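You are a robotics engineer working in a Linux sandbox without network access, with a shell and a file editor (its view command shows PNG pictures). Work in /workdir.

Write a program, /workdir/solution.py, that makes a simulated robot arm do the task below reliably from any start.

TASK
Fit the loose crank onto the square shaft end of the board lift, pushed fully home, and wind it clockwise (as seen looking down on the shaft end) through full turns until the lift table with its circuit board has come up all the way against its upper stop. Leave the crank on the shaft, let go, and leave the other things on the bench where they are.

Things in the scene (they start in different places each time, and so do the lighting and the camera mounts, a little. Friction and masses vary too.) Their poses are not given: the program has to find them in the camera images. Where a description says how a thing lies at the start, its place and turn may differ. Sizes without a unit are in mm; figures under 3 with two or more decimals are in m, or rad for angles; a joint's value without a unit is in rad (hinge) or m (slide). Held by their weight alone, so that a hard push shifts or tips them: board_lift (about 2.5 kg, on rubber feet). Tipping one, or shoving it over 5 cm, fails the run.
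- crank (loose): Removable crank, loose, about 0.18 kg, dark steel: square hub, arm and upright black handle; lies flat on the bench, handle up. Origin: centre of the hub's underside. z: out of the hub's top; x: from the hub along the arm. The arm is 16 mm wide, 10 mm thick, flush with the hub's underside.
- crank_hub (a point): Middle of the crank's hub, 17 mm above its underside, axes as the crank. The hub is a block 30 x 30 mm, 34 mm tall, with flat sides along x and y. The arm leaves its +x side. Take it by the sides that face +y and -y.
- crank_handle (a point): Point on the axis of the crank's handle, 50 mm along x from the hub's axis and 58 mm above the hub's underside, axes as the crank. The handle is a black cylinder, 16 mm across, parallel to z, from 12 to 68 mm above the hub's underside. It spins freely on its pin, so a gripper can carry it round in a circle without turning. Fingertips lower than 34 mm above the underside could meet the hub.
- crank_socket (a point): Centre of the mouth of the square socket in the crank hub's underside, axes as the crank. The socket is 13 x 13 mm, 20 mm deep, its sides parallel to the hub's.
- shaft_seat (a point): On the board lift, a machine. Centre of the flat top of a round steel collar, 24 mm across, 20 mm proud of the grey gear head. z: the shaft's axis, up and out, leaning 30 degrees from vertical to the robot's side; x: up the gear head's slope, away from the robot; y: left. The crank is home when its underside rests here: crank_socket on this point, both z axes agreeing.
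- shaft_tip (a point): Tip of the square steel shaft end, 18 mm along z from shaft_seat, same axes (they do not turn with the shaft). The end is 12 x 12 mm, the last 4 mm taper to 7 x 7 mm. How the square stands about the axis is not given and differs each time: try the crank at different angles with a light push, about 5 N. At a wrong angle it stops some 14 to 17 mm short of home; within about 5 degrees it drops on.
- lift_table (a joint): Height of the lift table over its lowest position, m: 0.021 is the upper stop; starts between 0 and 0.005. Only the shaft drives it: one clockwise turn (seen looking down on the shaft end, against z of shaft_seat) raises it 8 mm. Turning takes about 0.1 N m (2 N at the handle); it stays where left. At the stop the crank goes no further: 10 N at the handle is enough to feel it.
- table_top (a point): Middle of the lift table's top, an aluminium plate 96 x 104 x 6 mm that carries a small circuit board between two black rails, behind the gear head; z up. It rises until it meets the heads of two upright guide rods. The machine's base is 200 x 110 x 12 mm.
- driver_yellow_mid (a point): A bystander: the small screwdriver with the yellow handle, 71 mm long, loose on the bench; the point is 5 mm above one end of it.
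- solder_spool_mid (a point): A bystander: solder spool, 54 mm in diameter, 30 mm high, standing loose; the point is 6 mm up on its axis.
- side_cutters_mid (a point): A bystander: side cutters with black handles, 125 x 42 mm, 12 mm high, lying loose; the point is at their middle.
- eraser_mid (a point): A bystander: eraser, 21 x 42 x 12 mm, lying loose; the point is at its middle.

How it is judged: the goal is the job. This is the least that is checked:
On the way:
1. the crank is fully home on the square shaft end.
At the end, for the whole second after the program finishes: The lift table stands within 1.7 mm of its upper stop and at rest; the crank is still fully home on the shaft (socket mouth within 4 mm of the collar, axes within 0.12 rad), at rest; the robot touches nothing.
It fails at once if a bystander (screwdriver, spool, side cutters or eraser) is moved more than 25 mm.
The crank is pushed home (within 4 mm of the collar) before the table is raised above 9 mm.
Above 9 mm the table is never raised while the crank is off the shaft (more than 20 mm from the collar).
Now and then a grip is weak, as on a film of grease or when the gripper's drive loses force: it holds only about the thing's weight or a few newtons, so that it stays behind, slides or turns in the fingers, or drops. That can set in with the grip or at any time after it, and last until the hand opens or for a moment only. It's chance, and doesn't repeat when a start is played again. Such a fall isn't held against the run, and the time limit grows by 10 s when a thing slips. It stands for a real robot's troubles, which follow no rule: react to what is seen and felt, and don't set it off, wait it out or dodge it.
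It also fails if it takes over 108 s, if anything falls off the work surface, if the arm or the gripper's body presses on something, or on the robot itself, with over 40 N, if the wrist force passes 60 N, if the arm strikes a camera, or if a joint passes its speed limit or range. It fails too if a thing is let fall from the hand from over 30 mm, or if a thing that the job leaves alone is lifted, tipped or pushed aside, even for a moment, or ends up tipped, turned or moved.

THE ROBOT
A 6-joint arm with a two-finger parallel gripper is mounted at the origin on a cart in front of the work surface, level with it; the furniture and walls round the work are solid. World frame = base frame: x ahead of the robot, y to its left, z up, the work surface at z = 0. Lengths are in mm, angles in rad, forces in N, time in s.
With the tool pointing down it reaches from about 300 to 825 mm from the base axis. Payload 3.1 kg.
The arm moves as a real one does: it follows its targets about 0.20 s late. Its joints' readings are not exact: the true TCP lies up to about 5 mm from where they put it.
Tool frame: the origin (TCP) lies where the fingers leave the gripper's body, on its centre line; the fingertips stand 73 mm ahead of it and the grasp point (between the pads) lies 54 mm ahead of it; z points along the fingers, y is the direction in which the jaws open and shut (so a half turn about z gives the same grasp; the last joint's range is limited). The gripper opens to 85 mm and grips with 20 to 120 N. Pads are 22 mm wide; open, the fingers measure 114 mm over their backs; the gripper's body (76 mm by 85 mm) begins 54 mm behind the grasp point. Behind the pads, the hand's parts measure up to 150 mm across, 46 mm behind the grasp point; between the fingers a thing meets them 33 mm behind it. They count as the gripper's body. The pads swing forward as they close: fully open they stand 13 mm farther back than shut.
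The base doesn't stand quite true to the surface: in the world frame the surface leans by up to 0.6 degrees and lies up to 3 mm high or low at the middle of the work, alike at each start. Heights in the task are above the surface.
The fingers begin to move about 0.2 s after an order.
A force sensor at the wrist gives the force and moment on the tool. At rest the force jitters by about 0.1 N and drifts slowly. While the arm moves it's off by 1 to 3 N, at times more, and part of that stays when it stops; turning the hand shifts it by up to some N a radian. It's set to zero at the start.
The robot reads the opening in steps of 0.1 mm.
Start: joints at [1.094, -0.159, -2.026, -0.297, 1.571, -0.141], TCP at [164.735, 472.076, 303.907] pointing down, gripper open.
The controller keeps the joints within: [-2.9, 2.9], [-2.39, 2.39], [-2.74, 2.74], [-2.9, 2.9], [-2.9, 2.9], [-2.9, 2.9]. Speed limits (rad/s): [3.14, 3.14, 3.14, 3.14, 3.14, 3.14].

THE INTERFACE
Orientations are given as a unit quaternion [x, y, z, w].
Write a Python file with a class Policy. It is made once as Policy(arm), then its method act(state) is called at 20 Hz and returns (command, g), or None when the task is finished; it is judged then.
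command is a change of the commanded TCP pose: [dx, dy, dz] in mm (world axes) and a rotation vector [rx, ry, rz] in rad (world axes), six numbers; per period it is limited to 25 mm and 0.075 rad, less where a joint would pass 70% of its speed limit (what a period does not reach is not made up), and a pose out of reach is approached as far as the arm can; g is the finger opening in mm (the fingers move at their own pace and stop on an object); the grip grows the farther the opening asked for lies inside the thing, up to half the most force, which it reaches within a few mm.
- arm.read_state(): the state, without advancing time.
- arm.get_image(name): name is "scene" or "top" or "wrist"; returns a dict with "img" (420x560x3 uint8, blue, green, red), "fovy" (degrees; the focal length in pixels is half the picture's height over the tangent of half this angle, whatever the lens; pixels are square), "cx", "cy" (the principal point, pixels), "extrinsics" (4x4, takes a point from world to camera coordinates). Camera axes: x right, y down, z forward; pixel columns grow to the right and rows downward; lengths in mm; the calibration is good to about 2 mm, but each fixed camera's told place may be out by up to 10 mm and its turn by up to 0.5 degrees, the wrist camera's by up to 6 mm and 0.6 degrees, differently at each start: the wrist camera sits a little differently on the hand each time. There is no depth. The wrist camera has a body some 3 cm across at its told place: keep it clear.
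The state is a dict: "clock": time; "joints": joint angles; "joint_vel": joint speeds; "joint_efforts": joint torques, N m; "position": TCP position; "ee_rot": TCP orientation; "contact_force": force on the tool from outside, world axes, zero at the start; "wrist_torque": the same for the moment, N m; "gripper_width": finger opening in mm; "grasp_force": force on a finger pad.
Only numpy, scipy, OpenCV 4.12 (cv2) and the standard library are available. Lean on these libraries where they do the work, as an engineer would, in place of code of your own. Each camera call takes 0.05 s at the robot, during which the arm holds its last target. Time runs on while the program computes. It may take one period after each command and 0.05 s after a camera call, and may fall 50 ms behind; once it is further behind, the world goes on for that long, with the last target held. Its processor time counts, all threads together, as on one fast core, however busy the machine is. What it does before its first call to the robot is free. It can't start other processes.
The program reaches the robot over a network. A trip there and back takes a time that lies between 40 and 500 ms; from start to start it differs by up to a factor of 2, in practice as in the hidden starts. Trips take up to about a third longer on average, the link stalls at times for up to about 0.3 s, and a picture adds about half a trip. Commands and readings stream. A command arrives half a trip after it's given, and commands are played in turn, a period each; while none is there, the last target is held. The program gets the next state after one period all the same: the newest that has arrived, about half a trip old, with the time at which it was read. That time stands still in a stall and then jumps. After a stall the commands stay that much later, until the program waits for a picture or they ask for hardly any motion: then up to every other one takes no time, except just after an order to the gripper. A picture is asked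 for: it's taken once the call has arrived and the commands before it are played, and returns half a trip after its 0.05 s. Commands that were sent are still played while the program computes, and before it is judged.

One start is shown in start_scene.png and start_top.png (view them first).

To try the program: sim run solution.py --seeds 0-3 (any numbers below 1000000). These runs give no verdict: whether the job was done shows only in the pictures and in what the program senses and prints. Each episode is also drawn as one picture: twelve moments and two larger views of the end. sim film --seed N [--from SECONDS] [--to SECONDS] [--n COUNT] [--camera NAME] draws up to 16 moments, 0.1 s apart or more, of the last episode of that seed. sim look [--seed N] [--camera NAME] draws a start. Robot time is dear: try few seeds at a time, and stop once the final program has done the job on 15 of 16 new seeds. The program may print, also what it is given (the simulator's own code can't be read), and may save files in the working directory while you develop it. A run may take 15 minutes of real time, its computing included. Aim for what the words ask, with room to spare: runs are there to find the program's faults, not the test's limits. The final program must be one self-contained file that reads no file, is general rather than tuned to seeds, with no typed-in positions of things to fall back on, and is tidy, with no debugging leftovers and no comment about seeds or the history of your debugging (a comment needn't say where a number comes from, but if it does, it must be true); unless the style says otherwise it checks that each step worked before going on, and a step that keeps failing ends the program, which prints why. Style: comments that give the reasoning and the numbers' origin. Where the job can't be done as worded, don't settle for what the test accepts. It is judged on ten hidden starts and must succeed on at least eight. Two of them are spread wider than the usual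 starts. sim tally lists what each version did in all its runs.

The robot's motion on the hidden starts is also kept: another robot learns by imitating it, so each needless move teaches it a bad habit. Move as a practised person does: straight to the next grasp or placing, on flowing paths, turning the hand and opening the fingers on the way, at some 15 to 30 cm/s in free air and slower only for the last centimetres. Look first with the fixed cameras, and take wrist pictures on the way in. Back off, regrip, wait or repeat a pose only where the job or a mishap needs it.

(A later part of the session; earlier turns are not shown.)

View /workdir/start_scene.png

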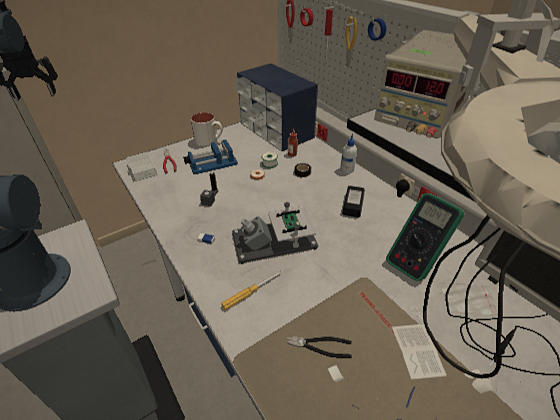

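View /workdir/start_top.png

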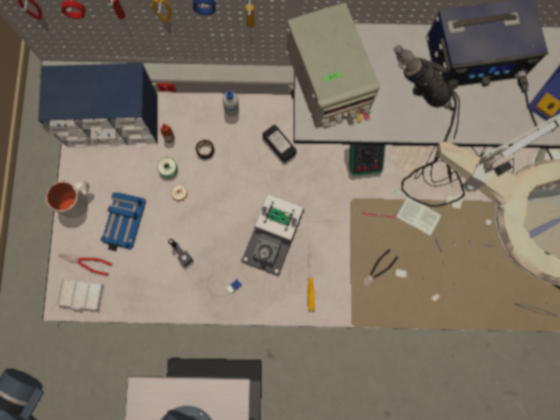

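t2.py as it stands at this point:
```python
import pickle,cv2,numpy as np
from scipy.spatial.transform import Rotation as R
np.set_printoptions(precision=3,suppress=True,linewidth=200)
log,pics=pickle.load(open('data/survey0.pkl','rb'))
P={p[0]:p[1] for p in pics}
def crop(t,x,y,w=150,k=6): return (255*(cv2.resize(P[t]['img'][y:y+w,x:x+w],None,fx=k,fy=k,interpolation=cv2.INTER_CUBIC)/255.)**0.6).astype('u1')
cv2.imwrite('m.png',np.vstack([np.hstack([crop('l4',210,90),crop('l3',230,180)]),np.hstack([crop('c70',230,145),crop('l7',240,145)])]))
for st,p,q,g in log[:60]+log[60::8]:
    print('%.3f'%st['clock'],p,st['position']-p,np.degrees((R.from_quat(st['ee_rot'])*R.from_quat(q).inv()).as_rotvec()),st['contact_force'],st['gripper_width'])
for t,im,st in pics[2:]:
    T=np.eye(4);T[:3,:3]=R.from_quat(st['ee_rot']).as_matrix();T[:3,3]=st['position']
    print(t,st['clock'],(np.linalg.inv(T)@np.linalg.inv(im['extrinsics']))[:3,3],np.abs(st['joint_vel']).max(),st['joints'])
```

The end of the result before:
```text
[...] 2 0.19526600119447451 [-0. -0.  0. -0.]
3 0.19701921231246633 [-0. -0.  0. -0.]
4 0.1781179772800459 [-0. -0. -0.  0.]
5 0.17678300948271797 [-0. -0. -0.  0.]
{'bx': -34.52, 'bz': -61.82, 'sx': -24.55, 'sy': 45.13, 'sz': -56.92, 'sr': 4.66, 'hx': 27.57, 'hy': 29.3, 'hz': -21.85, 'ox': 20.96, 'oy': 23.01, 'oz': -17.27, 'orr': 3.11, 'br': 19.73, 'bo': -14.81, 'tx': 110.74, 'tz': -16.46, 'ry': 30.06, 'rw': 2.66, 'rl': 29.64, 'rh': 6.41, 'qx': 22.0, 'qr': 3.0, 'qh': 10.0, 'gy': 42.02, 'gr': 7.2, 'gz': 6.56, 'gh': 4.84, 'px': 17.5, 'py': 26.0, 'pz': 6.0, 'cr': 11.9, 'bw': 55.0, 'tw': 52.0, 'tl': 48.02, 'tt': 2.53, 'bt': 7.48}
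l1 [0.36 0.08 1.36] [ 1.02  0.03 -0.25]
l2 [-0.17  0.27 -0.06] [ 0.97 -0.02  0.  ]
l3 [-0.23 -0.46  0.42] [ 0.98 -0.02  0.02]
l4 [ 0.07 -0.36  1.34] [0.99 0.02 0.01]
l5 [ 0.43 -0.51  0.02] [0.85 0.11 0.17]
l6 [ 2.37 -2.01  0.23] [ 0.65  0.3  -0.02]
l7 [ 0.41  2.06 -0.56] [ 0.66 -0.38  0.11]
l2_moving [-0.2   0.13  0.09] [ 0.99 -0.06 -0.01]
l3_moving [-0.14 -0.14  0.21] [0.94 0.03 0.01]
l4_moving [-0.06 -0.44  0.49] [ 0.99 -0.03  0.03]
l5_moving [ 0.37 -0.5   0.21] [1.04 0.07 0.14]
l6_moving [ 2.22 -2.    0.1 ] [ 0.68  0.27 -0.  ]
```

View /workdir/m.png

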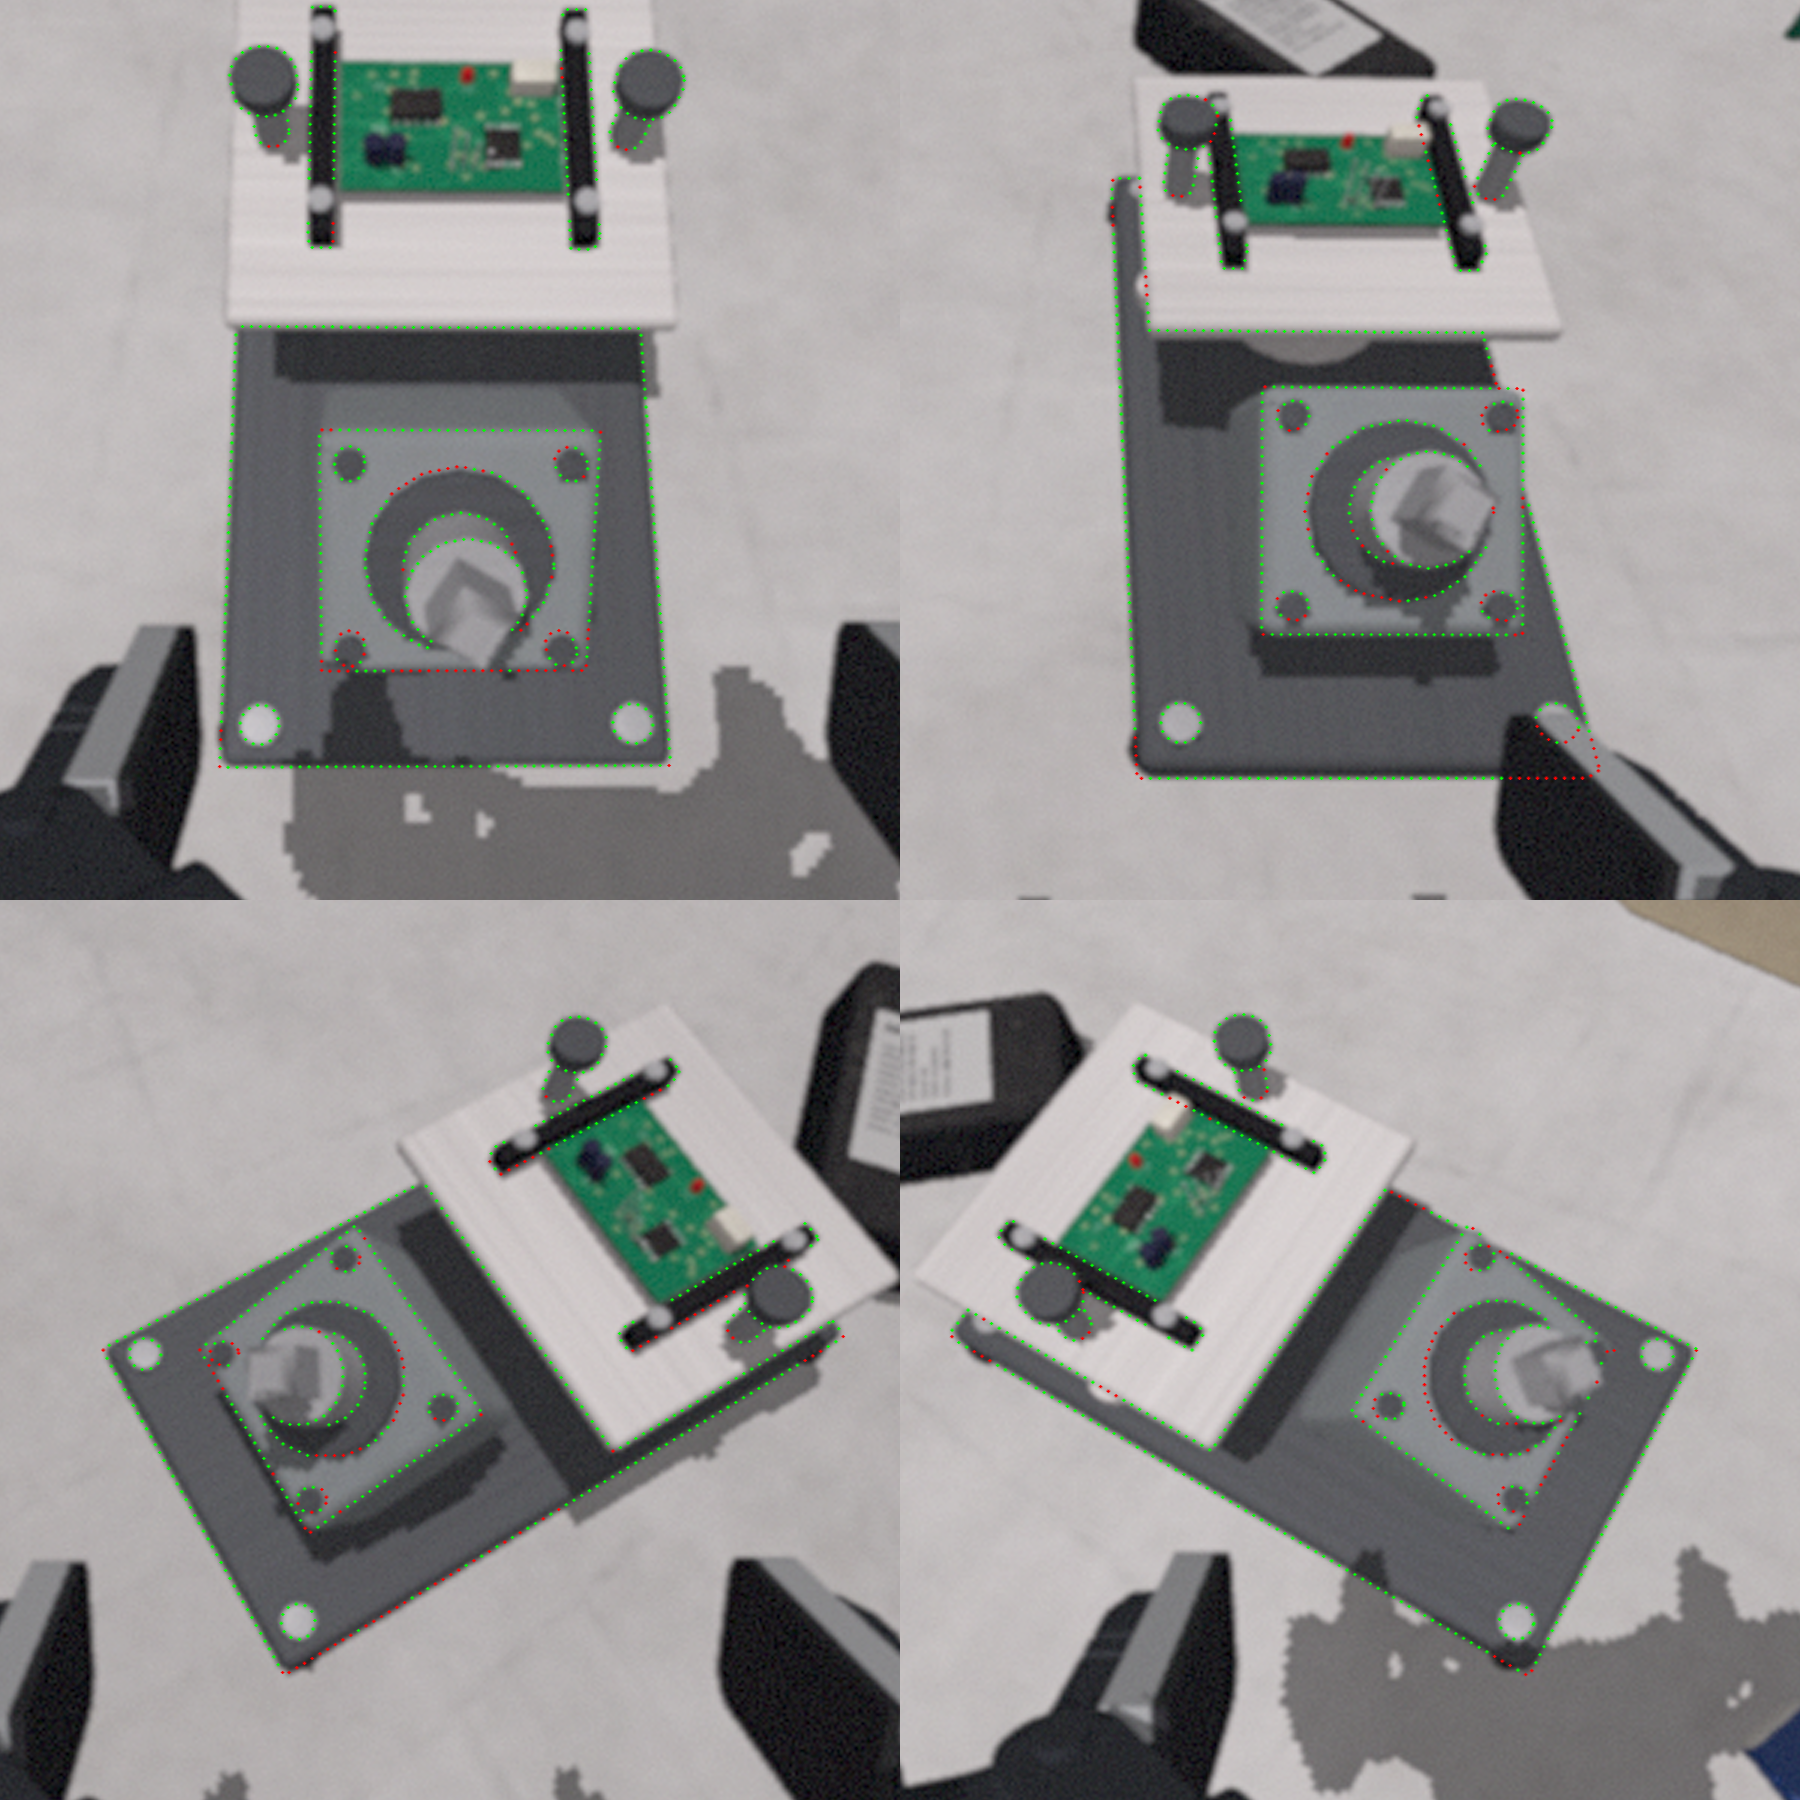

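```bash
cd /workdir; cat > part1.py <<'E'
"""Fit the crank on the board lift's shaft and wind the table up to its stop.

The top camera finds crank and lift roughly. Wrist pictures on the way in, fitted with outline
models, give the exact poses, the turn of the square shaft end and the table's height. The crank
is put on under force control, taken again by its handle and wound until the stop is felt.

Units: mm, rad, N, s. Poses are 4x4 matrices.
"""
from collections import namedtuple

import cv2
import numpy as np
from scipy.interpolate import BSpline
from scipy.ndimage import map_coordinates
from scipy.spatial.transform import Rotation

cv2.setNumThreads(1)  # every thread's time is charged to the robot's clock


# ---------------------------------------------------------------- geometry

def pose(position=(0, 0, 0), rotvec=(0, 0, 0)):
    T = np.eye(4)
    T[:3, :3] = Rotation.from_rotvec(rotvec).as_matrix()
    T[:3, 3] = position
    return T


def shift(x=0.0, y=0.0, z=0.0):
    return pose((x, y, z))


def spin(angle):
    return pose(rotvec=(0, 0, angle))


def inv(T):
    return np.linalg.inv(T)


def apply(T, points):
    return np.asarray(points) @ T[:3, :3].T + T[:3, 3]


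def rotvec(T):
    return Rotation.from_matrix(T[:3, :3]).as_rotvec()


def heading(T):
    return np.arctan2(T[1, 0], T[0, 0])


def tilt(T):
    return np.arccos(np.clip(T[2, 2], -1, 1))


def wrap(angle, period=2 * np.pi):
    return (angle + period / 2) % period - period / 2


def box(x0, x1, y0, y1, z0, z1):
    return np.array([[x, y, z] for x in (x0, x1) for y in (y0, y1) for z in (z0, z1)], float)


def cylinder(x, y, radius, z0, z1):
    a = np.arange(16) * np.pi / 8
    ring = np.c_[x + radius * np.cos(a), y + radius * np.sin(a)]
    return np.vstack([np.c_[ring, np.full(16, z)] for z in (z0, z1)])


# ---------------------------------------------------------------- models

# A convex piece of a thing. tone: rough brightness, 0 to 1; traced: its outline is used in fits;
# rides: it goes up with the lift's table. Pieces are listed so that later ones hide earlier ones.
Part = namedtuple("Part", "tone points traced rides", defaults=(True, False))
BENCH_TONE = 0.7

# Sizes that the task does not give were measured by fitting these models to wrist pictures.
CRANK_RADIUS = 50.0
CRANK = [
    Part(0.2, box(0, 50, -8, 8, 0, 10)),
    Part(0.2, cylinder(50, 0, 10, 0, 10)),
    Part(0.2, box(-15, 15, -15, 15, 0, 34)),
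    Part(0.6, cylinder(0, 0, 6, 34, 34.6)),
    Part(0.06, cylinder(50, 0, 8, 12, 68)),
    Part(0.6, cylinder(50, 0, 4, 68, 68.8)),
]

# The lift's frame: origin at the shaft's seat, z up, x towards the table.
SEAT = pose(rotvec=(0, -np.pi / 6, 0))  # the seat's frame in it
SEAT_HEIGHT = 72.0
TABLE_X = 110.7
TABLE_LOWEST = -19.2
TABLE_STOP = 21.0
SHAFT_LENGTH = 18.0


def square_end(angle):
    corners = np.vstack([box(-6, 6, -6, 6, 0, 14), box(-3.5, 3.5, -3.5, 3.5, 18, 18)])
    return apply(SEAT @ spin(angle), corners)


def lift_model():
    def on_head(points):
        return apply(SEAT, points)

    def on_table(points):
        return points + (TABLE_X, 0, TABLE_LOWEST)

    sides = (-1, 1)
    corners = [(i, j) for i in sides for j in sides]
    base = [Part(0.22, box(-34.5, 165.5, -55, 55, -69.3, -62.8))]
    base += [Part(0.7, cylinder(-24.5, 45.1 * j, 4.7, -59, -57)) for j in sides]
    head = [Part(0.3, on_head(box(-27.6, 27.6, -29.3, 29.3, -48, -21.8)), traced=False),
            Part(0.4, on_head(box(-27.6, 27.6, -29.3, 29.3, -21.8, -21.8)))]
    head += [Part(0.22, on_head(cylinder(21 * i, 23 * j, 3.1, -21, -17.5))) for i, j in corners]
    head += [Part(0.22, on_head(cylinder(0, 0, 19.7, -21, -16.5))),  # bearing boss
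             Part(0.45, on_head(cylinder(0, 0, 11.9, -15, 0))),      # collar: side, top
             Part(0.65, on_head(cylinder(0, 0, 11.9, 0, 0)))]
    table = [Part(0.8, on_table(box(-48, 48, -52, 52, -2.5, 0)), rides=True),
             Part(0.3, on_table(box(-17.5, 17.5, -26, 26, 4, 6)), traced=False, rides=True)]
    table += [Part(0.06, on_table(box(-29.6, 29.6, 30 * j - 2.6, 30 * j + 2.6, 0, 6.4)), rides=True)
              for j in sides]
    table += [Part(0.7, on_table(cylinder(22 * i, 30 * j, 3, 7, 10)), traced=False, rides=True)
              for i, j in corners]
    rods = [Part(0.35, cylinder(TABLE_X, 42 * j, 4, -14, 1.8), traced=False) for j in sides]
    rods += [Part(0.22, cylinder(TABLE_X, 42 * j, 7.2, 1.8, 6.6)) for j in sides]
    # The square end comes last. Its turn is unknown: it stands here as the cylinder round it.
    return base + head + table + rods + [Part(0.5, on_head(cylinder(0, 0, 8, 0, 16)), traced=False)]


LIFT = lift_model()

# The black faces of the open finger pads, in the tool frame, and the knuckles that hide their roots.
PADS = [Part(0.05, box(-11, 11, 42.5 * j, 43.8 * j, 22.5, 60)) for j in (-1, 1)]
PADS += [Part(0.05, box(-16, 12, 36 * j, 60 * j, 0, 32), traced=False) for j in (-1, 1)]


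def hand_outline(opening):
    """Generous convex pieces round the fingers, in the tool frame: what they hide is not used."""
    w = opening / 2
    pads = [box(-12, 12, (w - 1) * j, (w + 15) * j, 25, 74) for j in (-1, 1)]
    links = [box(-20, 20, (w - 1) * j, (w + 35) * j, -5, 38) for j in (-1, 1)]
    return pads + links + [box(-20, 22, -75, 75, -5, 20)]


# ---------------------------------------------------------------- vision

Edges = namedtuple("Edges", "points rides pixels normals")  # normals point to the brighter side
Fit = namedtuple("Fit", "pose table support")  # support: share of the outline seen in the picture


class View:
    """One picture with its pinhole camera, and the ways to find a model in it."""

    def __init__(self, shot):
        self.colour = shot["img"]
        self.size = np.array(self.colour.shape[1::-1])
        self.focal = self.size[1] / 2 / np.tan(np.radians(shot["fovy"]) / 2)
        self.centre = np.array([shot["cx"], shot["cy"]])
        self.camera = inv(shot["extrinsics"])
        grey = cv2.cvtColor(self.colour, cv2.COLOR_BGR2GRAY).astype(np.float32)
        self.grey = cv2.GaussianBlur(grey, (0, 0), 0.7)
        self.hidden = []  # convex sets of world points that stand in front of what is sought
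        self._directions = None

    def project(self, points):
        q = apply(inv(self.camera), points)
        return self.centre + self.focal * q[:, :2] / np.maximum(q[:, 2:], 5.0)

    def on_plane(self, pixel, height):
        ray = self.camera[:3, :3] @ np.r_[(pixel - self.centre) / self.focal, 1]
        return self.camera[:3, 3] + ray * (height - self.camera[2, 3]) / ray[2]

    def edges(self, parts, T, table=0.0, step=3):
        """Points every few pixels along the model's visible outlines that should show contrast."""
        rides = np.concatenate([np.full(len(p.points), p.rides) for p in parts])
        points = np.vstack([p.points for p in parts]) + np.outer(rides, (0, 0, table))
        world = apply(T, points)
        uv = self.project(world)
        owner = np.zeros(self.grey.shape, np.uint8)
        rows, first = [], 0
        for number, part in enumerate(parts, 1):
            a = first + paint(owner, uv[first:first + len(part.points)], number)
            first += len(part.points)
            if part.traced:
                b = np.roll(a, -1)
                side = uv[b] - uv[a]
                length = np.linalg.norm(side, axis=1) + 1e-9
                ends = np.r_[0, np.cumsum(length)]
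                along = np.arange(0.5, ends[-1], step)
                k = np.searchsorted(ends, along) - 1
                rows.append(np.c_[np.full(len(k), number), a[k], b[k], (along - ends[k]) / length[k],
                                  side[k, 1] / length[k], -side[k, 0] / length[k]])
        for points_in_front in self.hidden:
            paint(owner, self.project(points_in_front), 255)
        rows = np.vstack(rows)
        number, a, b = rows[:, :3].astype(int).T
        outward = rows[:, 4:]
        sample = points[a] + rows[:, 3:4] * (points[b] - points[a])
        pixels = self.project(apply(T, sample))

        def owner_at(q):
            q = np.clip(np.round(q).astype(int), 0, self.size - 1)
            return owner[q[:, 1], q[:, 0]]

        tones = np.array([BENCH_TONE] + [p.tone for p in parts])
        beyond = owner_at(pixels + 2 * outward)
        contrast = np.log(tones[np.minimum(beyond, len(parts))] / tones[number])
        keep = ((owner_at(pixels - 1.2 * outward) == number) & (beyond < number) & (abs(contrast) > 0.25)
                & (pixels > 4).all(1) & (pixels < self.size - 5).all(1))
        normals = outward * np.sign(contrast)[:, None]
        return Edges(sample[keep], rides[a][keep], pixels[keep], normals[keep])

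    def directions(self):
        """The gradient scaled to unit length where it is above the noise: light does not change it."""
        if self._directions is None:
            g = np.dstack([cv2.Sobel(self.grey, -1, *d, scale=1 / 8) for d in ((1, 0), (0, 1))])
            self._directions = g / np.sqrt((g * g).sum(2, keepdims=True) + 1.5 ** 2)
        return self._directions

    def slide(self, parts, T, reach, table=0.0):
        """Move the model across the picture, by up to reach mm, to where its outline agrees best."""
        e = self.edges(parts, T, table, step=4)
        if len(e.pixels) < 15:
            return -1.0, T
        depth = apply(inv(self.camera) @ T, e.points)[:, 2].mean()
        r = int(np.clip(reach * self.focal / depth, 1, 90))
        padded = cv2.copyMakeBorder(self.directions(), r, r, r, r, cv2.BORDER_CONSTANT)
        score = np.zeros((2 * r + 1, 2 * r + 1), np.float32)
        for (u, v), normal in zip(np.round(e.pixels).astype(int), e.normals):
            score += cv2.transform(padded[v:v + 2 * r + 1, u:u + 2 * r + 1], normal[None])
        _, best, _, at = cv2.minMaxLoc(score)
        move = self.camera[:3, :2] @ (np.array(at) - r) * depth / self.focal
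        return best / len(e.pixels), pose(move) @ T

    def nearest_edge(self, e, reach):
        """Offset along each normal to a strong, near step of the right sense, and whether there is one."""
        s = np.arange(-reach - 1, reach + 1.01, 0.5)
        q = e.pixels[:, None] + s[None, :, None] * e.normals[:, None]
        profile = map_coordinates(self.grey, [q[..., 1], q[..., 0]], order=1, mode="nearest")
        slope = profile[:, 2:] - profile[:, :-2]
        before, mid, after, s = slope[:, :-2], slope[:, 1:-1], slope[:, 2:], s[2:-2]
        peaks = (mid >= before) & (mid > after) & (mid > 1.5)
        k = np.argmax(peaks * np.sqrt(abs(mid)) / (1 + (1.5 * s / reach) ** 2), axis=1)
        at = (np.arange(len(k)), k)
        bend = np.minimum(before[at] - 2 * mid[at] + after[at], -1e-6)
        return s[k] + np.clip(0.25 * (before[at] - after[at]) / bend, -0.5, 0.5), peaks.any(1)

    def fit(self, parts, start, sigma, table=0.0, reaches=(7, 5, 3, 2, 2)):
        """Robust Gauss-Newton fit of the outline to the picture's edges.

        sigma: how far start may be off along and about its own axes, then the same for the table.
        """
        sigma = np.r_[sigma, 1e-3][:7]
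        x = np.zeros(7)
        support = 0.0
        for reach in reaches:
            e = self.edges(parts, start @ pose(x[:3], x[3:6]), table + x[6])
            if len(e.pixels) < 15:
                return Fit(start, table, 0.0)
            offset, found = self.nearest_edge(e, reach)
            lowest = e.points - np.outer(e.rides, (0, 0, x[6]))

            def across(x):
                points = lowest + np.outer(e.rides, (0, 0, x[6]))
                moved = self.project(apply(start @ pose(x[:3], x[3:6]), points)) - e.pixels
                return (moved * e.normals).sum(1)

            J = np.column_stack([across(x + 1e-3 * d) / 1e-3 for d in np.eye(7)])
            dx = np.zeros(7)
            for _ in range(4):
                miss = offset - J @ dx
                weight = found / (1 + (4 * miss / reach) ** 2)
                dx = np.linalg.solve(J.T * weight @ J + np.diag(sigma ** -2.0),
                                     J.T * weight @ offset - x / sigma ** 2)
            x += dx
            support = np.mean(found & (abs(offset - J @ dx) < 1))
        return Fit(start @ pose(x[:3], x[3:6]), table + x[6], support)

    def find(self, parts, guesses, reach, sigma, table=0.0):
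        """Slide each guess into place and fit the best."""
        _, start = max((self.slide(parts, T, reach, table) for T in guesses), key=lambda s: s[0])
        return self.fit(parts, start, sigma, table)

    def likeness(self, parts, T, reach=7):
        """Correlation with a flat-shaded drawing of the model, for things only a few pixels across."""
        polygons = np.split(self.project(apply(T, np.vstack([p.points for p in parts]))),
                            np.cumsum([len(p.points) for p in parts])[:-1])
        low = np.floor(np.vstack(polygons).min(0)).astype(int) - 4
        high = np.ceil(np.vstack(polygons).max(0)).astype(int) + 4
        if (low < reach).any() or (high > self.size - reach).any():
            return -1.0, T
        drawing = np.full(2 * (high - low)[::-1], BENCH_TONE, np.float32)  # at twice the resolution
        for part, polygon in zip(parts, polygons):
            paint(drawing, 2 * (polygon - low), part.tone)
        patch = self.grey[low[1] - reach:high[1] + reach, low[0] - reach:high[0] + reach]
        _, best, _, at = cv2.minMaxLoc(cv2.matchTemplate(patch, cv2.pyrDown(drawing), cv2.TM_CCOEFF_NORMED))
        origin = self.on_plane(self.project(T[None, :3, 3])[0] + at - reach, T[2, 3])
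        return best, pose(origin - T[:3, 3]) @ T


def paint(image, pixels, value):
    """Fill the pixels' convex hull; returns the indices of its corners."""
    hull = cv2.convexHull(pixels.astype(np.float32), returnPoints=False)[:, 0]
    cv2.fillConvexPoly(image, np.round(pixels[hull] * 16).astype(np.int32), value, shift=4)
    return hull


def spot(view, mask, area, parts, landmark, height):
    """Try the model at every turn on each reachable blob of a fitting area (mm^2).

    landmark: the model's point that a blob's centre stands for; height: its origin over the bench.
    """
    _, _, stats, centres = cv2.connectedComponentsWithStats(mask.astype(np.uint8))
    best = (-1.0, None)
    for count, centre in zip(stats[1:, cv2.CC_STAT_AREA], centres[1:]):
        point = view.on_plane(centre, height + landmark[2])
        scale = np.linalg.norm(point - view.camera[:3, 3]) / view.focal
        if not (area[0] < count * scale ** 2 < area[1] and 280 < np.hypot(*point[:2]) < 900):
            continue
        for angle in np.radians(np.arange(0, 360, 15)):
            trial = view.likeness(parts, pose(point) @ spin(angle) @ pose(-np.array(landmark)))
            best = max(best, trial, key=lambda s: s[0])
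    if best[1] is not None:
        about = [best[1] @ pose(landmark) @ spin(a) @ pose(-np.array(landmark))
                 for a in np.radians(np.arange(-8, 9, 2))]
        best = max((view.likeness(parts, T) for T in about), key=lambda s: s[0])
    return best


def spot_crank(view):
    """The crank is a small blob much darker than the bench round it."""
    bench = cv2.morphologyEx(view.grey, cv2.MORPH_CLOSE, np.ones((31, 31), np.uint8))
    return spot(view, view.grey < 0.72 * bench, (900, 6000), CRANK, (20, 0, 20), 0.0)


def spot_lift(view):
    """The lift is given away by its green circuit board."""
    blue, green, red = cv2.split(cv2.blur(view.colour, (3, 3)).astype(np.float32))
    return spot(view, (green > 1.15 * red + 3) & (green > 1.05 * blue), (500, 3000), LIFT,
                (TABLE_X, 0, TABLE_LOWEST + 8), SEAT_HEIGHT)


def square_angle(view, lift):
    """The turn of the square end about its axis, from its outline against collar and boss."""
    behind = [p._replace(traced=False) for p in LIFT[:-1] if not p.rides]
    angles = np.radians(np.arange(-45, 45, 3))
    scores = []
    for angle in angles:
        e = view.edges(behind + [Part(0.45, square_end(angle))], lift, step=1)
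        g = np.stack([map_coordinates(view.directions()[..., k], e.pixels.T[::-1], order=1) for k in (0, 1)], 1)
        scores.append(np.sum((g * e.normals).sum(1) ** 3) / (len(g) + 10))
    # The score repeats every quarter turn: take the circular mean of its peak.
    weights = np.maximum(scores - 0.5 * (np.max(scores) + np.median(scores)), 0)
    return np.angle(weights @ np.exp(4j * angles)) / 4
E
cat > util.py <<'E'
import pickle,glob,time
exec(open('/workdir/part1.py').read())
np.set_printoptions(precision=2,suppress=True,linewidth=200)
def draw(view,parts,T,table=0,k=3,im=None):
    if im is None: im=(255*(cv2.resize(view.colour,None,fx=k,fy=k,interpolation=cv2.INTER_CUBIC)/255.)**.6).astype('u1')
    e=view.edges(parts,T,table)
    if len(e.pixels)==0: return im
    d,f=view.nearest_edge(e,2)
    for p,g in zip(e.pixels,f&(abs(d)<.7)): cv2.circle(im,tuple(np.round(((p+.5)*k-.5)*16).astype(int)),14,(0,255,0) if g else (0,0,255),-1,cv2.LINE_AA,4)
    return im
def sp(T): return '%s %s'%(T[:3,3],np.degrees(rotvec(T)))
def around(im,v,P,w=100,k=3):
    c=np.clip(v.project(np.array([P]))[0],w,[560-w,420-w]).astype(int)*k
    return im[c[1]-w*k:c[1]+w*k,c[0]-w*k:c[0]+w*k]
def tile(ims,n):
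    ims=ims+[ims[0]*0]*(-len(ims)%n)
    cv2.imwrite('/workdir/m.png',np.vstack([np.hstack(ims[i:i+n]) for i in range(0,len(ims),n)]))
E
cat > t5.py <<'E'
from util import *
log,pics=pickle.load(open('data/survey0.pkl','rb'))
P={p[0]:p[1] for p in pics};S={p[0]:p[2] for p in pics}
t=time.time();v=View(P['top']);s,C=spot_crank(v);print(s,sp(C),time.time()-t);s,L=spot_lift(v);print(s,sp(L),time.time()-t)
ims=[]
for tag in('c150','c70','c70b'):
    t=time.time();v=View(P[tag]);f=v.find(CRANK,[C@spin(a) for a in(-.12,0,.12)],35,[10,10,6,.01,.01,.2]);print(tag,sp(f.pose),f.support,time.time()-t)
    ims.append(around(draw(v,CRANK,f.pose),v,apply(f.pose,[25,0,30])))
for tag in('c150','c70','c70b','l2','l4','l7'):
    v=View(P[tag]);H=np.eye(4);H[:3,:3]=Rotation.from_quat(S[tag]['ee_rot']).as_matrix();H[:3,3]=S[tag]['position']
    if tag=='c150':print((inv(H)@v.camera).round(5).tolist())
    f=v.find(PADS,[H@shift(z=z) for z in(-4,0,4)],8,[5,5,5,1e-3,1e-3,1e-3]);print(tag,sp(inv(H)@f.pose),f.support)
im=draw(v,PADS,f.pose);ims+=[im[660:,300:900],im[660:,1080:]]
for tag in [f'l{i}' for i in range(1,8)]:
    t=time.time();v=View(P[tag]);f=v.find(LIFT,[L@spin(a) for a in(-.05,0,.05)],30,[10,10,6,.015,.015,.1,2],2.5);t1=time.time();a=square_angle(v,f.pose);print(tag,sp(f.pose),f.table,f.support,np.degrees(a),t1-t,time.time()-t1)
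    if tag in('l2','l3','l5','l6'): ims.append(around(draw(v,[p._replace(traced=False) for p in LIFT[:-1]]+[Part(.45,square_end(a))],f.pose,k=6),v,f.pose[:3,3],50,6))
tile(ims,3)
E
export OMP_NUM_THREADS=1 OPENBLAS_NUM_THREADS=1; python3 t5.py
```

View /workdir/m.png

```text
0.9313139915466309 [451.84  40.55   0.  ] [ 0.  0. 30.] 0.11511063575744629
0.8955987095832825 [ 577.65 -219.75   72.  ] [0. 0. 0.] 0.1728067398071289
c150 [441.21  41.72   0.49] [ 0.37  0.45 30.39] 0.8650793650793651 0.019081592559814453
c70 [441.17  40.95  -0.25] [ 0.68  0.55 30.19] 0.8360655737704918 0.029001474380493164
c70b [440.28  44.18  -1.19] [ 0.47  0.2  31.07] 0.8505747126436781 0.023735761642456055
[[-0.00167, -0.96284, -0.27008, 69.35612], [1.0, -0.00161, -0.00043, -14.63551], [-2e-05, -0.27008, 0.96284, -70.37328], [0.0, 0.0, 0.0, 1.0]]
c150 [-2.1   2.1  -2.72] [ 0.01  0.   -0.01] 0.8309859154929577
c70 [-1.72  1.76 -2.88] [ 0.01  0.   -0.01] 0.8309859154929577
c70b [-1.94  1.65 -2.51] [ 0.01 -0.   -0.01] 0.8194444444444444
l2 [-1.64  1.69 -2.72] [ 0.01  0.   -0.01] 0.8450704225352113
l4 [-1.79  1.66 -2.73] [ 0.01 -0.   -0.01] 0.8169014084507042
l7 [-1.93  1.66 -2.64] [ 0.01  0.   -0.01] 0.8169014084507042
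l1 [ 566.   -218.85   72.83] [ 0.97  0.   -0.25] 3.6274989285516086 0.91875 -26.223238533568566 0.03496146202087402 0.013403892517089844
l2 [ 565.47 -218.73   71.34] [ 0.96 -0.05  0.01] 2.791692175787351 0.954183266932271 -32.59341709197727 0.034644126892089844 0.013274908065795898
l3 [ 565.38 -219.48   71.83] [ 1.01 -0.08  0.03] 2.669532130465545 0.9189627228525121 -30.920611076764743 0.04750967025756836 0.01356196403503418
l4 [ 565.84 -219.37   72.47] [1.01 0.05 0.  ] 2.943280427759868 0.9089376053962901 -32.487239756407774 0.04545426368713379 0.013128042221069336
l5 [ 566.14 -219.55   71.32] [0.86 0.16 0.2 ] 3.0505548584871356 0.8940397350993378 -29.80882267317774 0.04118180274963379 0.013144254684448242
l6 [ 567.96 -221.09   71.78] [0.61 0.23 0.01] 2.482793359032088 0.9209621993127147 -25.426319410632324 0.03722023963928223 0.012958526611328125
l7 [ 566.02 -216.93   70.92] [ 0.67 -0.44  0.12] 2.600325925576445 0.9175627240143369 -26.308385237211798 0.03680729866027832 0.012937068939208984
```

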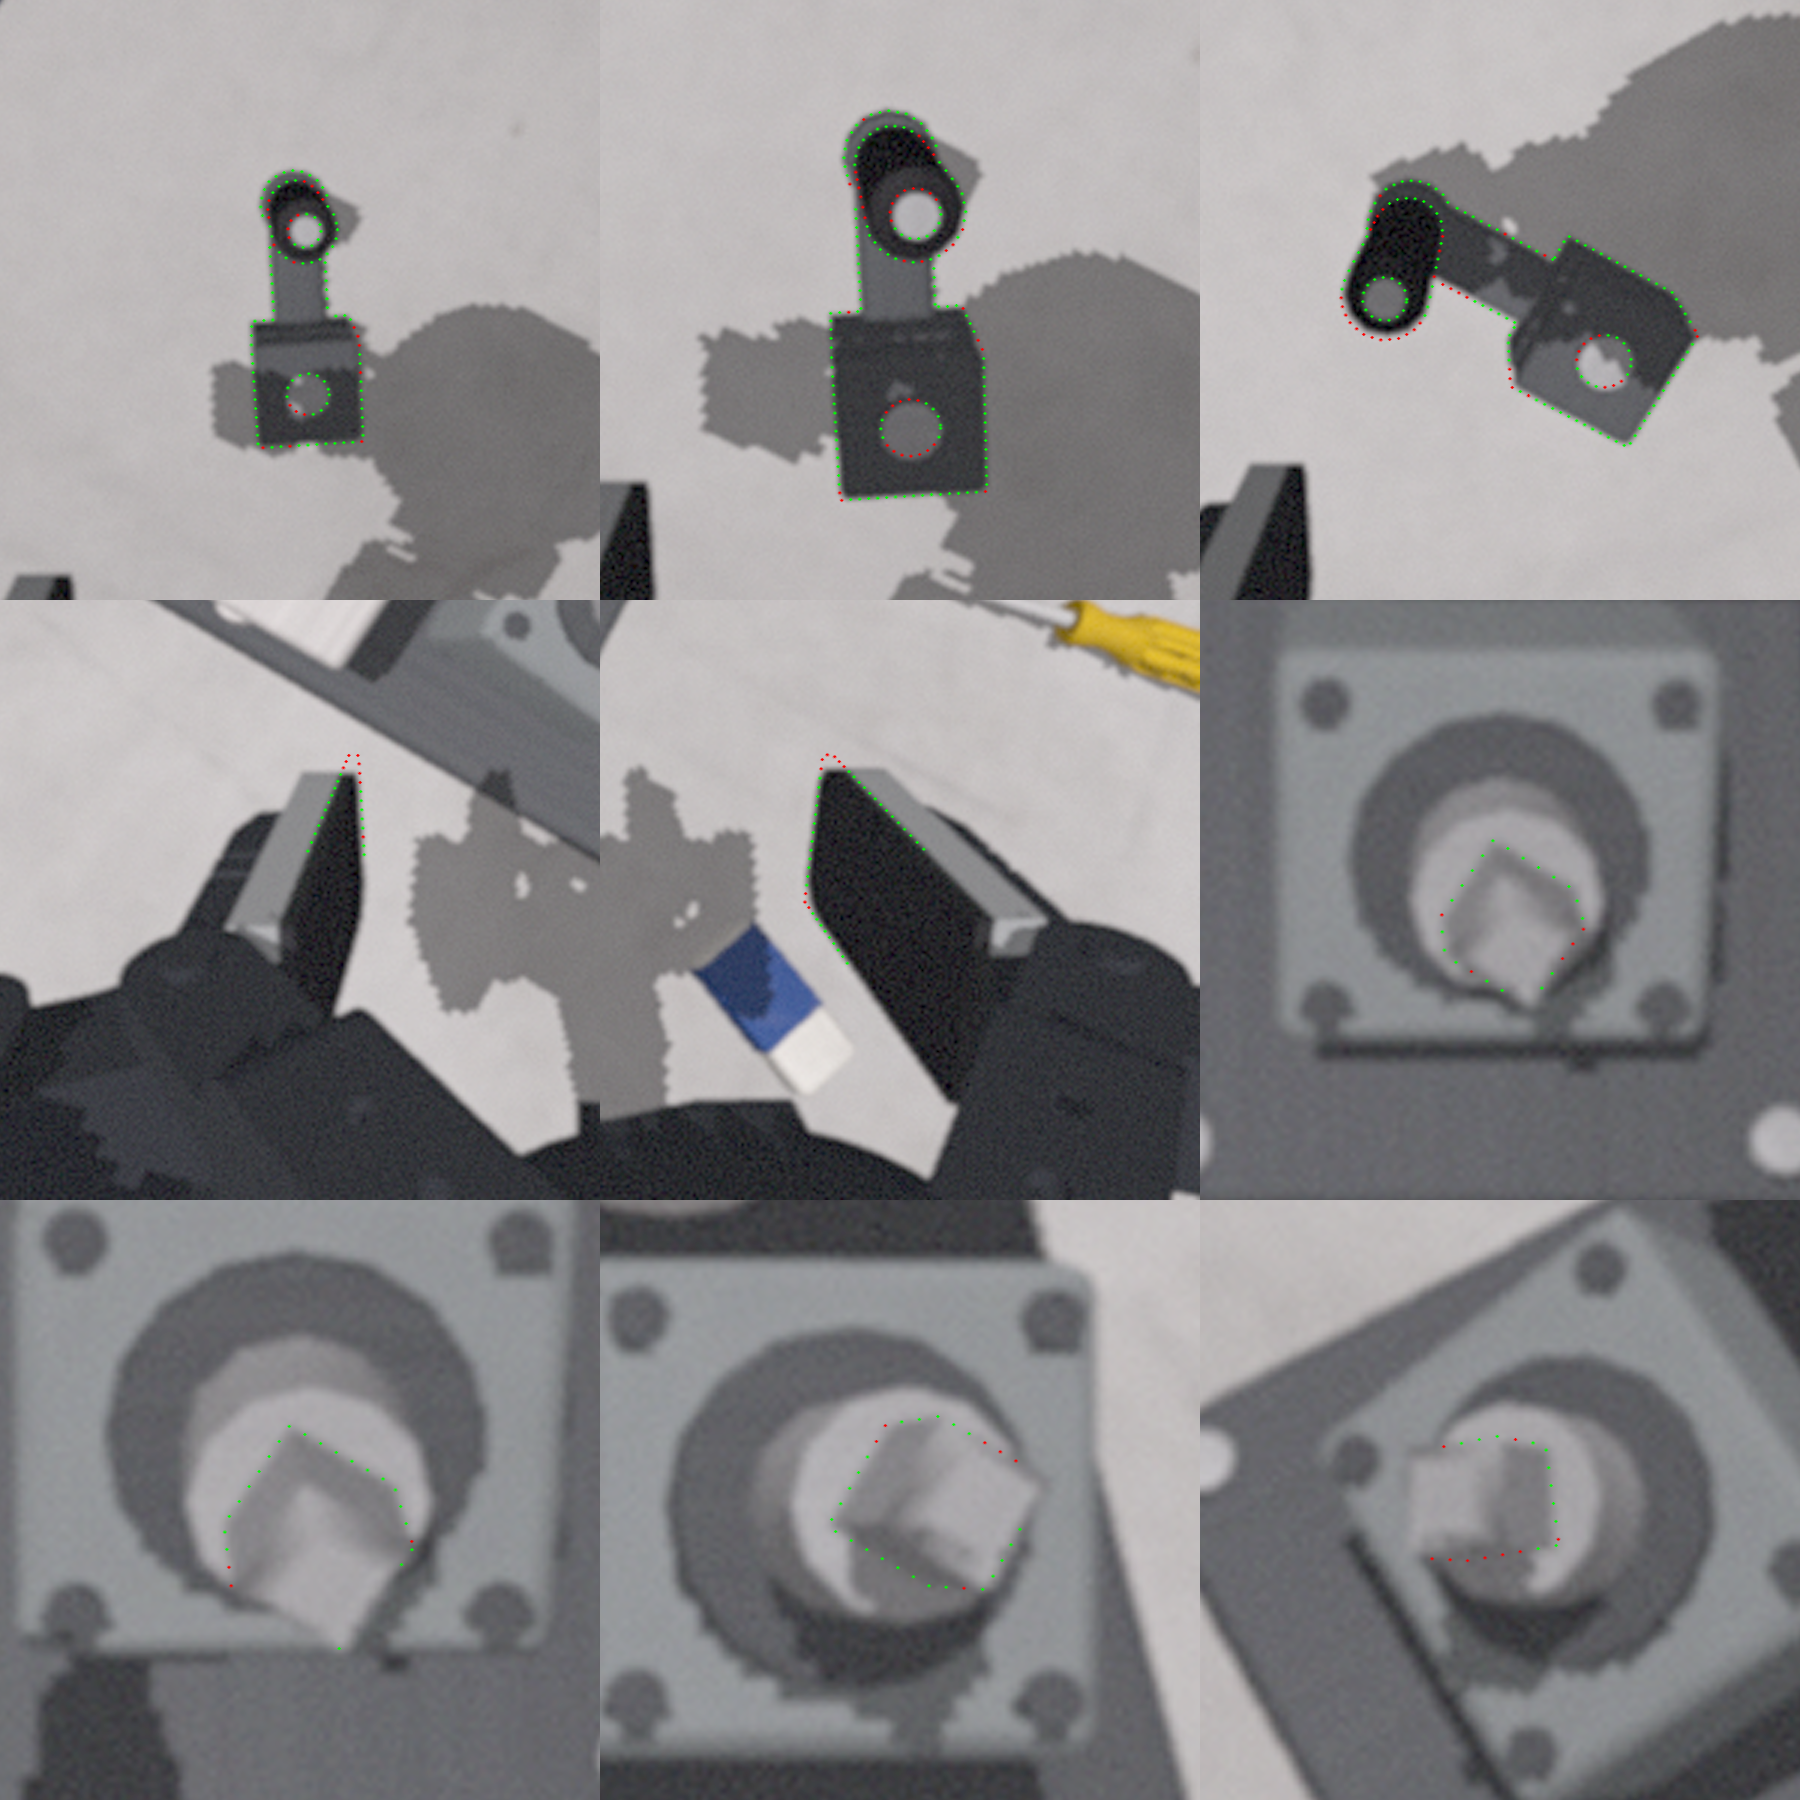

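```bash
cd /workdir; export OMP_NUM_THREADS=1 OPENBLAS_NUM_THREADS=1; python3 - <<'E'
from util import *
log,pics=pickle.load(open('data/survey0.pkl','rb'))
for t,im,st in pics:
  if t in('start','g16','g30'):
    H=np.eye(4);H[:3,:3]=Rotation.from_quat(st['ee_rot']).as_matrix();H[:3,3]=st['position'];M=inv(H)@inv(im['extrinsics']);print(M[:3,3].round(3).tolist(),rotvec(M).round(5).tolist(),heading(H))
E
cat > exp1.py <<'E'

PERIOD=0.05
MOUNT=pose((69.53,-15.165,-70.38),(-0.2150,-0.2146,1.5618))
FLIP=pose(rotvec=(np.pi,0,0))
def hold(x,z): return shift(x,0,z+54)@FLIP
class Policy:
    def __init__(s,arm):
        s.arm=arm;s.gen=None;s.g=85;s.off=np.zeros(3);s.log=[];s.pics=[];s.tag=''
    def act(s,st):
        s.st=st;s.hand=pose(st['position'],Rotation.from_quat(st['ee_rot']).as_rotvec());s.F=st['contact_force']
        if s.gen is None:
            s.target=pose((164.735,472.076,303.907))@spin(1.235)@FLIP;s.gen=s.run()
        T=next(s.gen,None)
        if T is None:
            pickle.dump((s.log,s.pics),open('/workdir/data/exp_%d.pkl'%len(glob.glob('/workdir/data/exp_*')),'wb'));return None
        c=np.r_[T[:3,3]-s.target[:3,3],rotvec(T@inv(s.target))];s.target=T;s.log.append((s.tag,st,T,s.g));return c,s.g
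    def move(s,goal,via=(),v=280):
        G=shift(z=54);A=s.target@G;B=goal@G
        pts=np.array([A[:3,3],*via,B[:3,3]]);k=len(pts)-1
        c=BSpline(np.r_[[0]*(k+1),[1]*(k+1)],pts,k)(np.linspace(0,1,100));L=np.r_[0,np.cumsum(np.linalg.norm(np.diff(c,axis=0),axis=1)+1e-9)]
        w=rotvec(inv(A)@B);n=int(max(1.5*L[-1]/v,1.5*np.linalg.norm(w)/1.0,np.sqrt(6*L[-1]/700),.2)/PERIOD)+1
        for i in range(1,n+1):
            t=i/n;t=t*t*(3-2*t);T=A@pose(rotvec=w*t);T[:3,3]=[np.interp(t*L[-1],L,c[:,j]) for j in range(3)]
            yield T@inv(G)
    def wait(s,n):
        for i in range(n): yield s.target
    def look(s,tag):
        sh=s.arm.get_image('wrist');s.pics.append((tag,sh,s.st,s.g));v=View(sh);h=v.camera@inv(MOUNT);v.camera=h@pose(-s.off)@MOUNT;return v,h
    def run(s):
        sh=s.arm.get_image('top');s.pics.append(('top',sh,s.st,s.g));v=View(sh);_,C=spot_crank(v);_,L=spot_lift(v)
        s.tag='tocrank';yield from s.move(C@hold(0,24+85))
        v,h=s.look('crank');f=v.find(PADS,[h@shift(z=z) for z in(-4,0,4)],8,[5,5,5,1e-3,1e-3,1e-3]);s.off=(inv(h)@f.pose)[:3,3];print('off',s.off,f.support)
        v.camera=h@pose(-s.off)@MOUNT
        f=v.find(CRANK,[C@spin(a) for a in(-.12,0,.12)],35,[10,10,6,.01,.01,.2]);print('crank',sp(C),sp(f.pose),f.support)
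        L=pose(f.pose[:3,3]-C[:3,3])@L;C=f.pose;s.g=55
        s.tag='down';yield from s.move(C@hold(0,24),[apply(C,(0,0,70))],200)
        s.g=20;s.tag='close';yield from s.wait(20)
        held=inv(hold(0,24));S=L@SEAT
        s.tag='carry';yield from s.move(S@shift(-40,65,50)@inv(held),[apply(C,(0,0,140))])
        def both(tag,L,reach):
            v,h=s.look(tag);v.hidden=[apply(h,p) for p in hand_outline(30)]
            c=v.find(CRANK,[h@held],6,[3,2,3,.02,.1,.02]);print(tag,'held',sp(inv(h@held)@c.pose),c.support)
            v.hidden+=[apply(c.pose,p.points) for p in CRANK]
            f=v.find(LIFT,[L@spin(a) for a in(-.05,0,.05)],reach,[10,10,6,.015,.015,.1,2],2.5);print(tag,'lift',sp(L),sp(f.pose),f.table,f.support)
            return v,inv(h)@c.pose,f
        v,held,f=both('lift',L,30);L=f.pose;a=square_angle(v,L);print('square',np.degrees(a));S=L@SEAT
        s.tag='pre';yield from s.move(S@shift(z=32)@spin(a)@inv(held),[apply(S,(-10,15,75))])
        v,held,f=both('pre',L,5);L=f.pose;S=L@SEAT
        yield from s.move(S@shift(z=22)@spin(a)@inv(held));yield from s.wait(10)
        F0=s.F.copy();z=22;s.tag='insert'
        while z>-4 and np.linalg.norm(s.F-F0)<7:
            z-=.25 if z>3 else .1;yield S@shift(z=z)@spin(a)@inv(held)
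        s.tag='hold';yield from s.wait(20);both('home',L,3)
        print('z',z,s.F-F0);s.S=S;s.pics.append(('S',S,held,a))
        if z>4: return
        T0=s.target@shift(z=-.5)
        for d in([.7,0],[-.7,0],[0,.7],[0,-.7],[0,0]):
            s.tag='lat';yield T0@shift(*d);yield from s.wait(14)
        s.tag='open';s.g=45;yield from s.wait(12)
        C=S@spin(a)
        s.tag='tohandle';yield from s.move(C@hold(50,58),[apply(C,(0,0,65))]);s.look('handle')
        s.g=14;s.tag='close2';yield from s.wait(20);s.g=8;yield from s.wait(12)
        th=0;w=0;F0=s.F.copy();s.tag='wind';end=(21-f.table)/8*2*np.pi
        while th<end+1.5:
            w=min(w+.1,2.0,max(.12,(end-.6-th)*1.5));th+=w*PERIOD
            yield C@shift(50*np.cos(th),-50*np.sin(th),112)@FLIP
            if w<.2 and (s.F-F0)@C[:3,:3]@[np.sin(th),np.cos(th),0]>9 or np.linalg.norm(s.F-F0)>22: break
        print('wound',th,end);s.tag='stop';yield from s.wait(20);s.look('stop');s.g=45;s.tag='open2';yield from s.wait(12)
        yield from s.move(s.target@shift(z=-60));s.look('end')
E
(cat part1.py; echo "import pickle,glob"; sed -n '/^def sp/p;/^np.set/p' util.py; cat exp1.py) > dev.py
```

```text
[69.531, -15.166, -70.381] [-0.21442, -0.21479, 1.5607] 1.2348979218145133
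[69.524, -15.169, -70.379] [-0.21443, -0.21481, 1.56069] -1.0470043639028428
[69.532, -15.163, -70.382] [-0.21443, -0.21479, 1.56071] -1.0469882197618021
```

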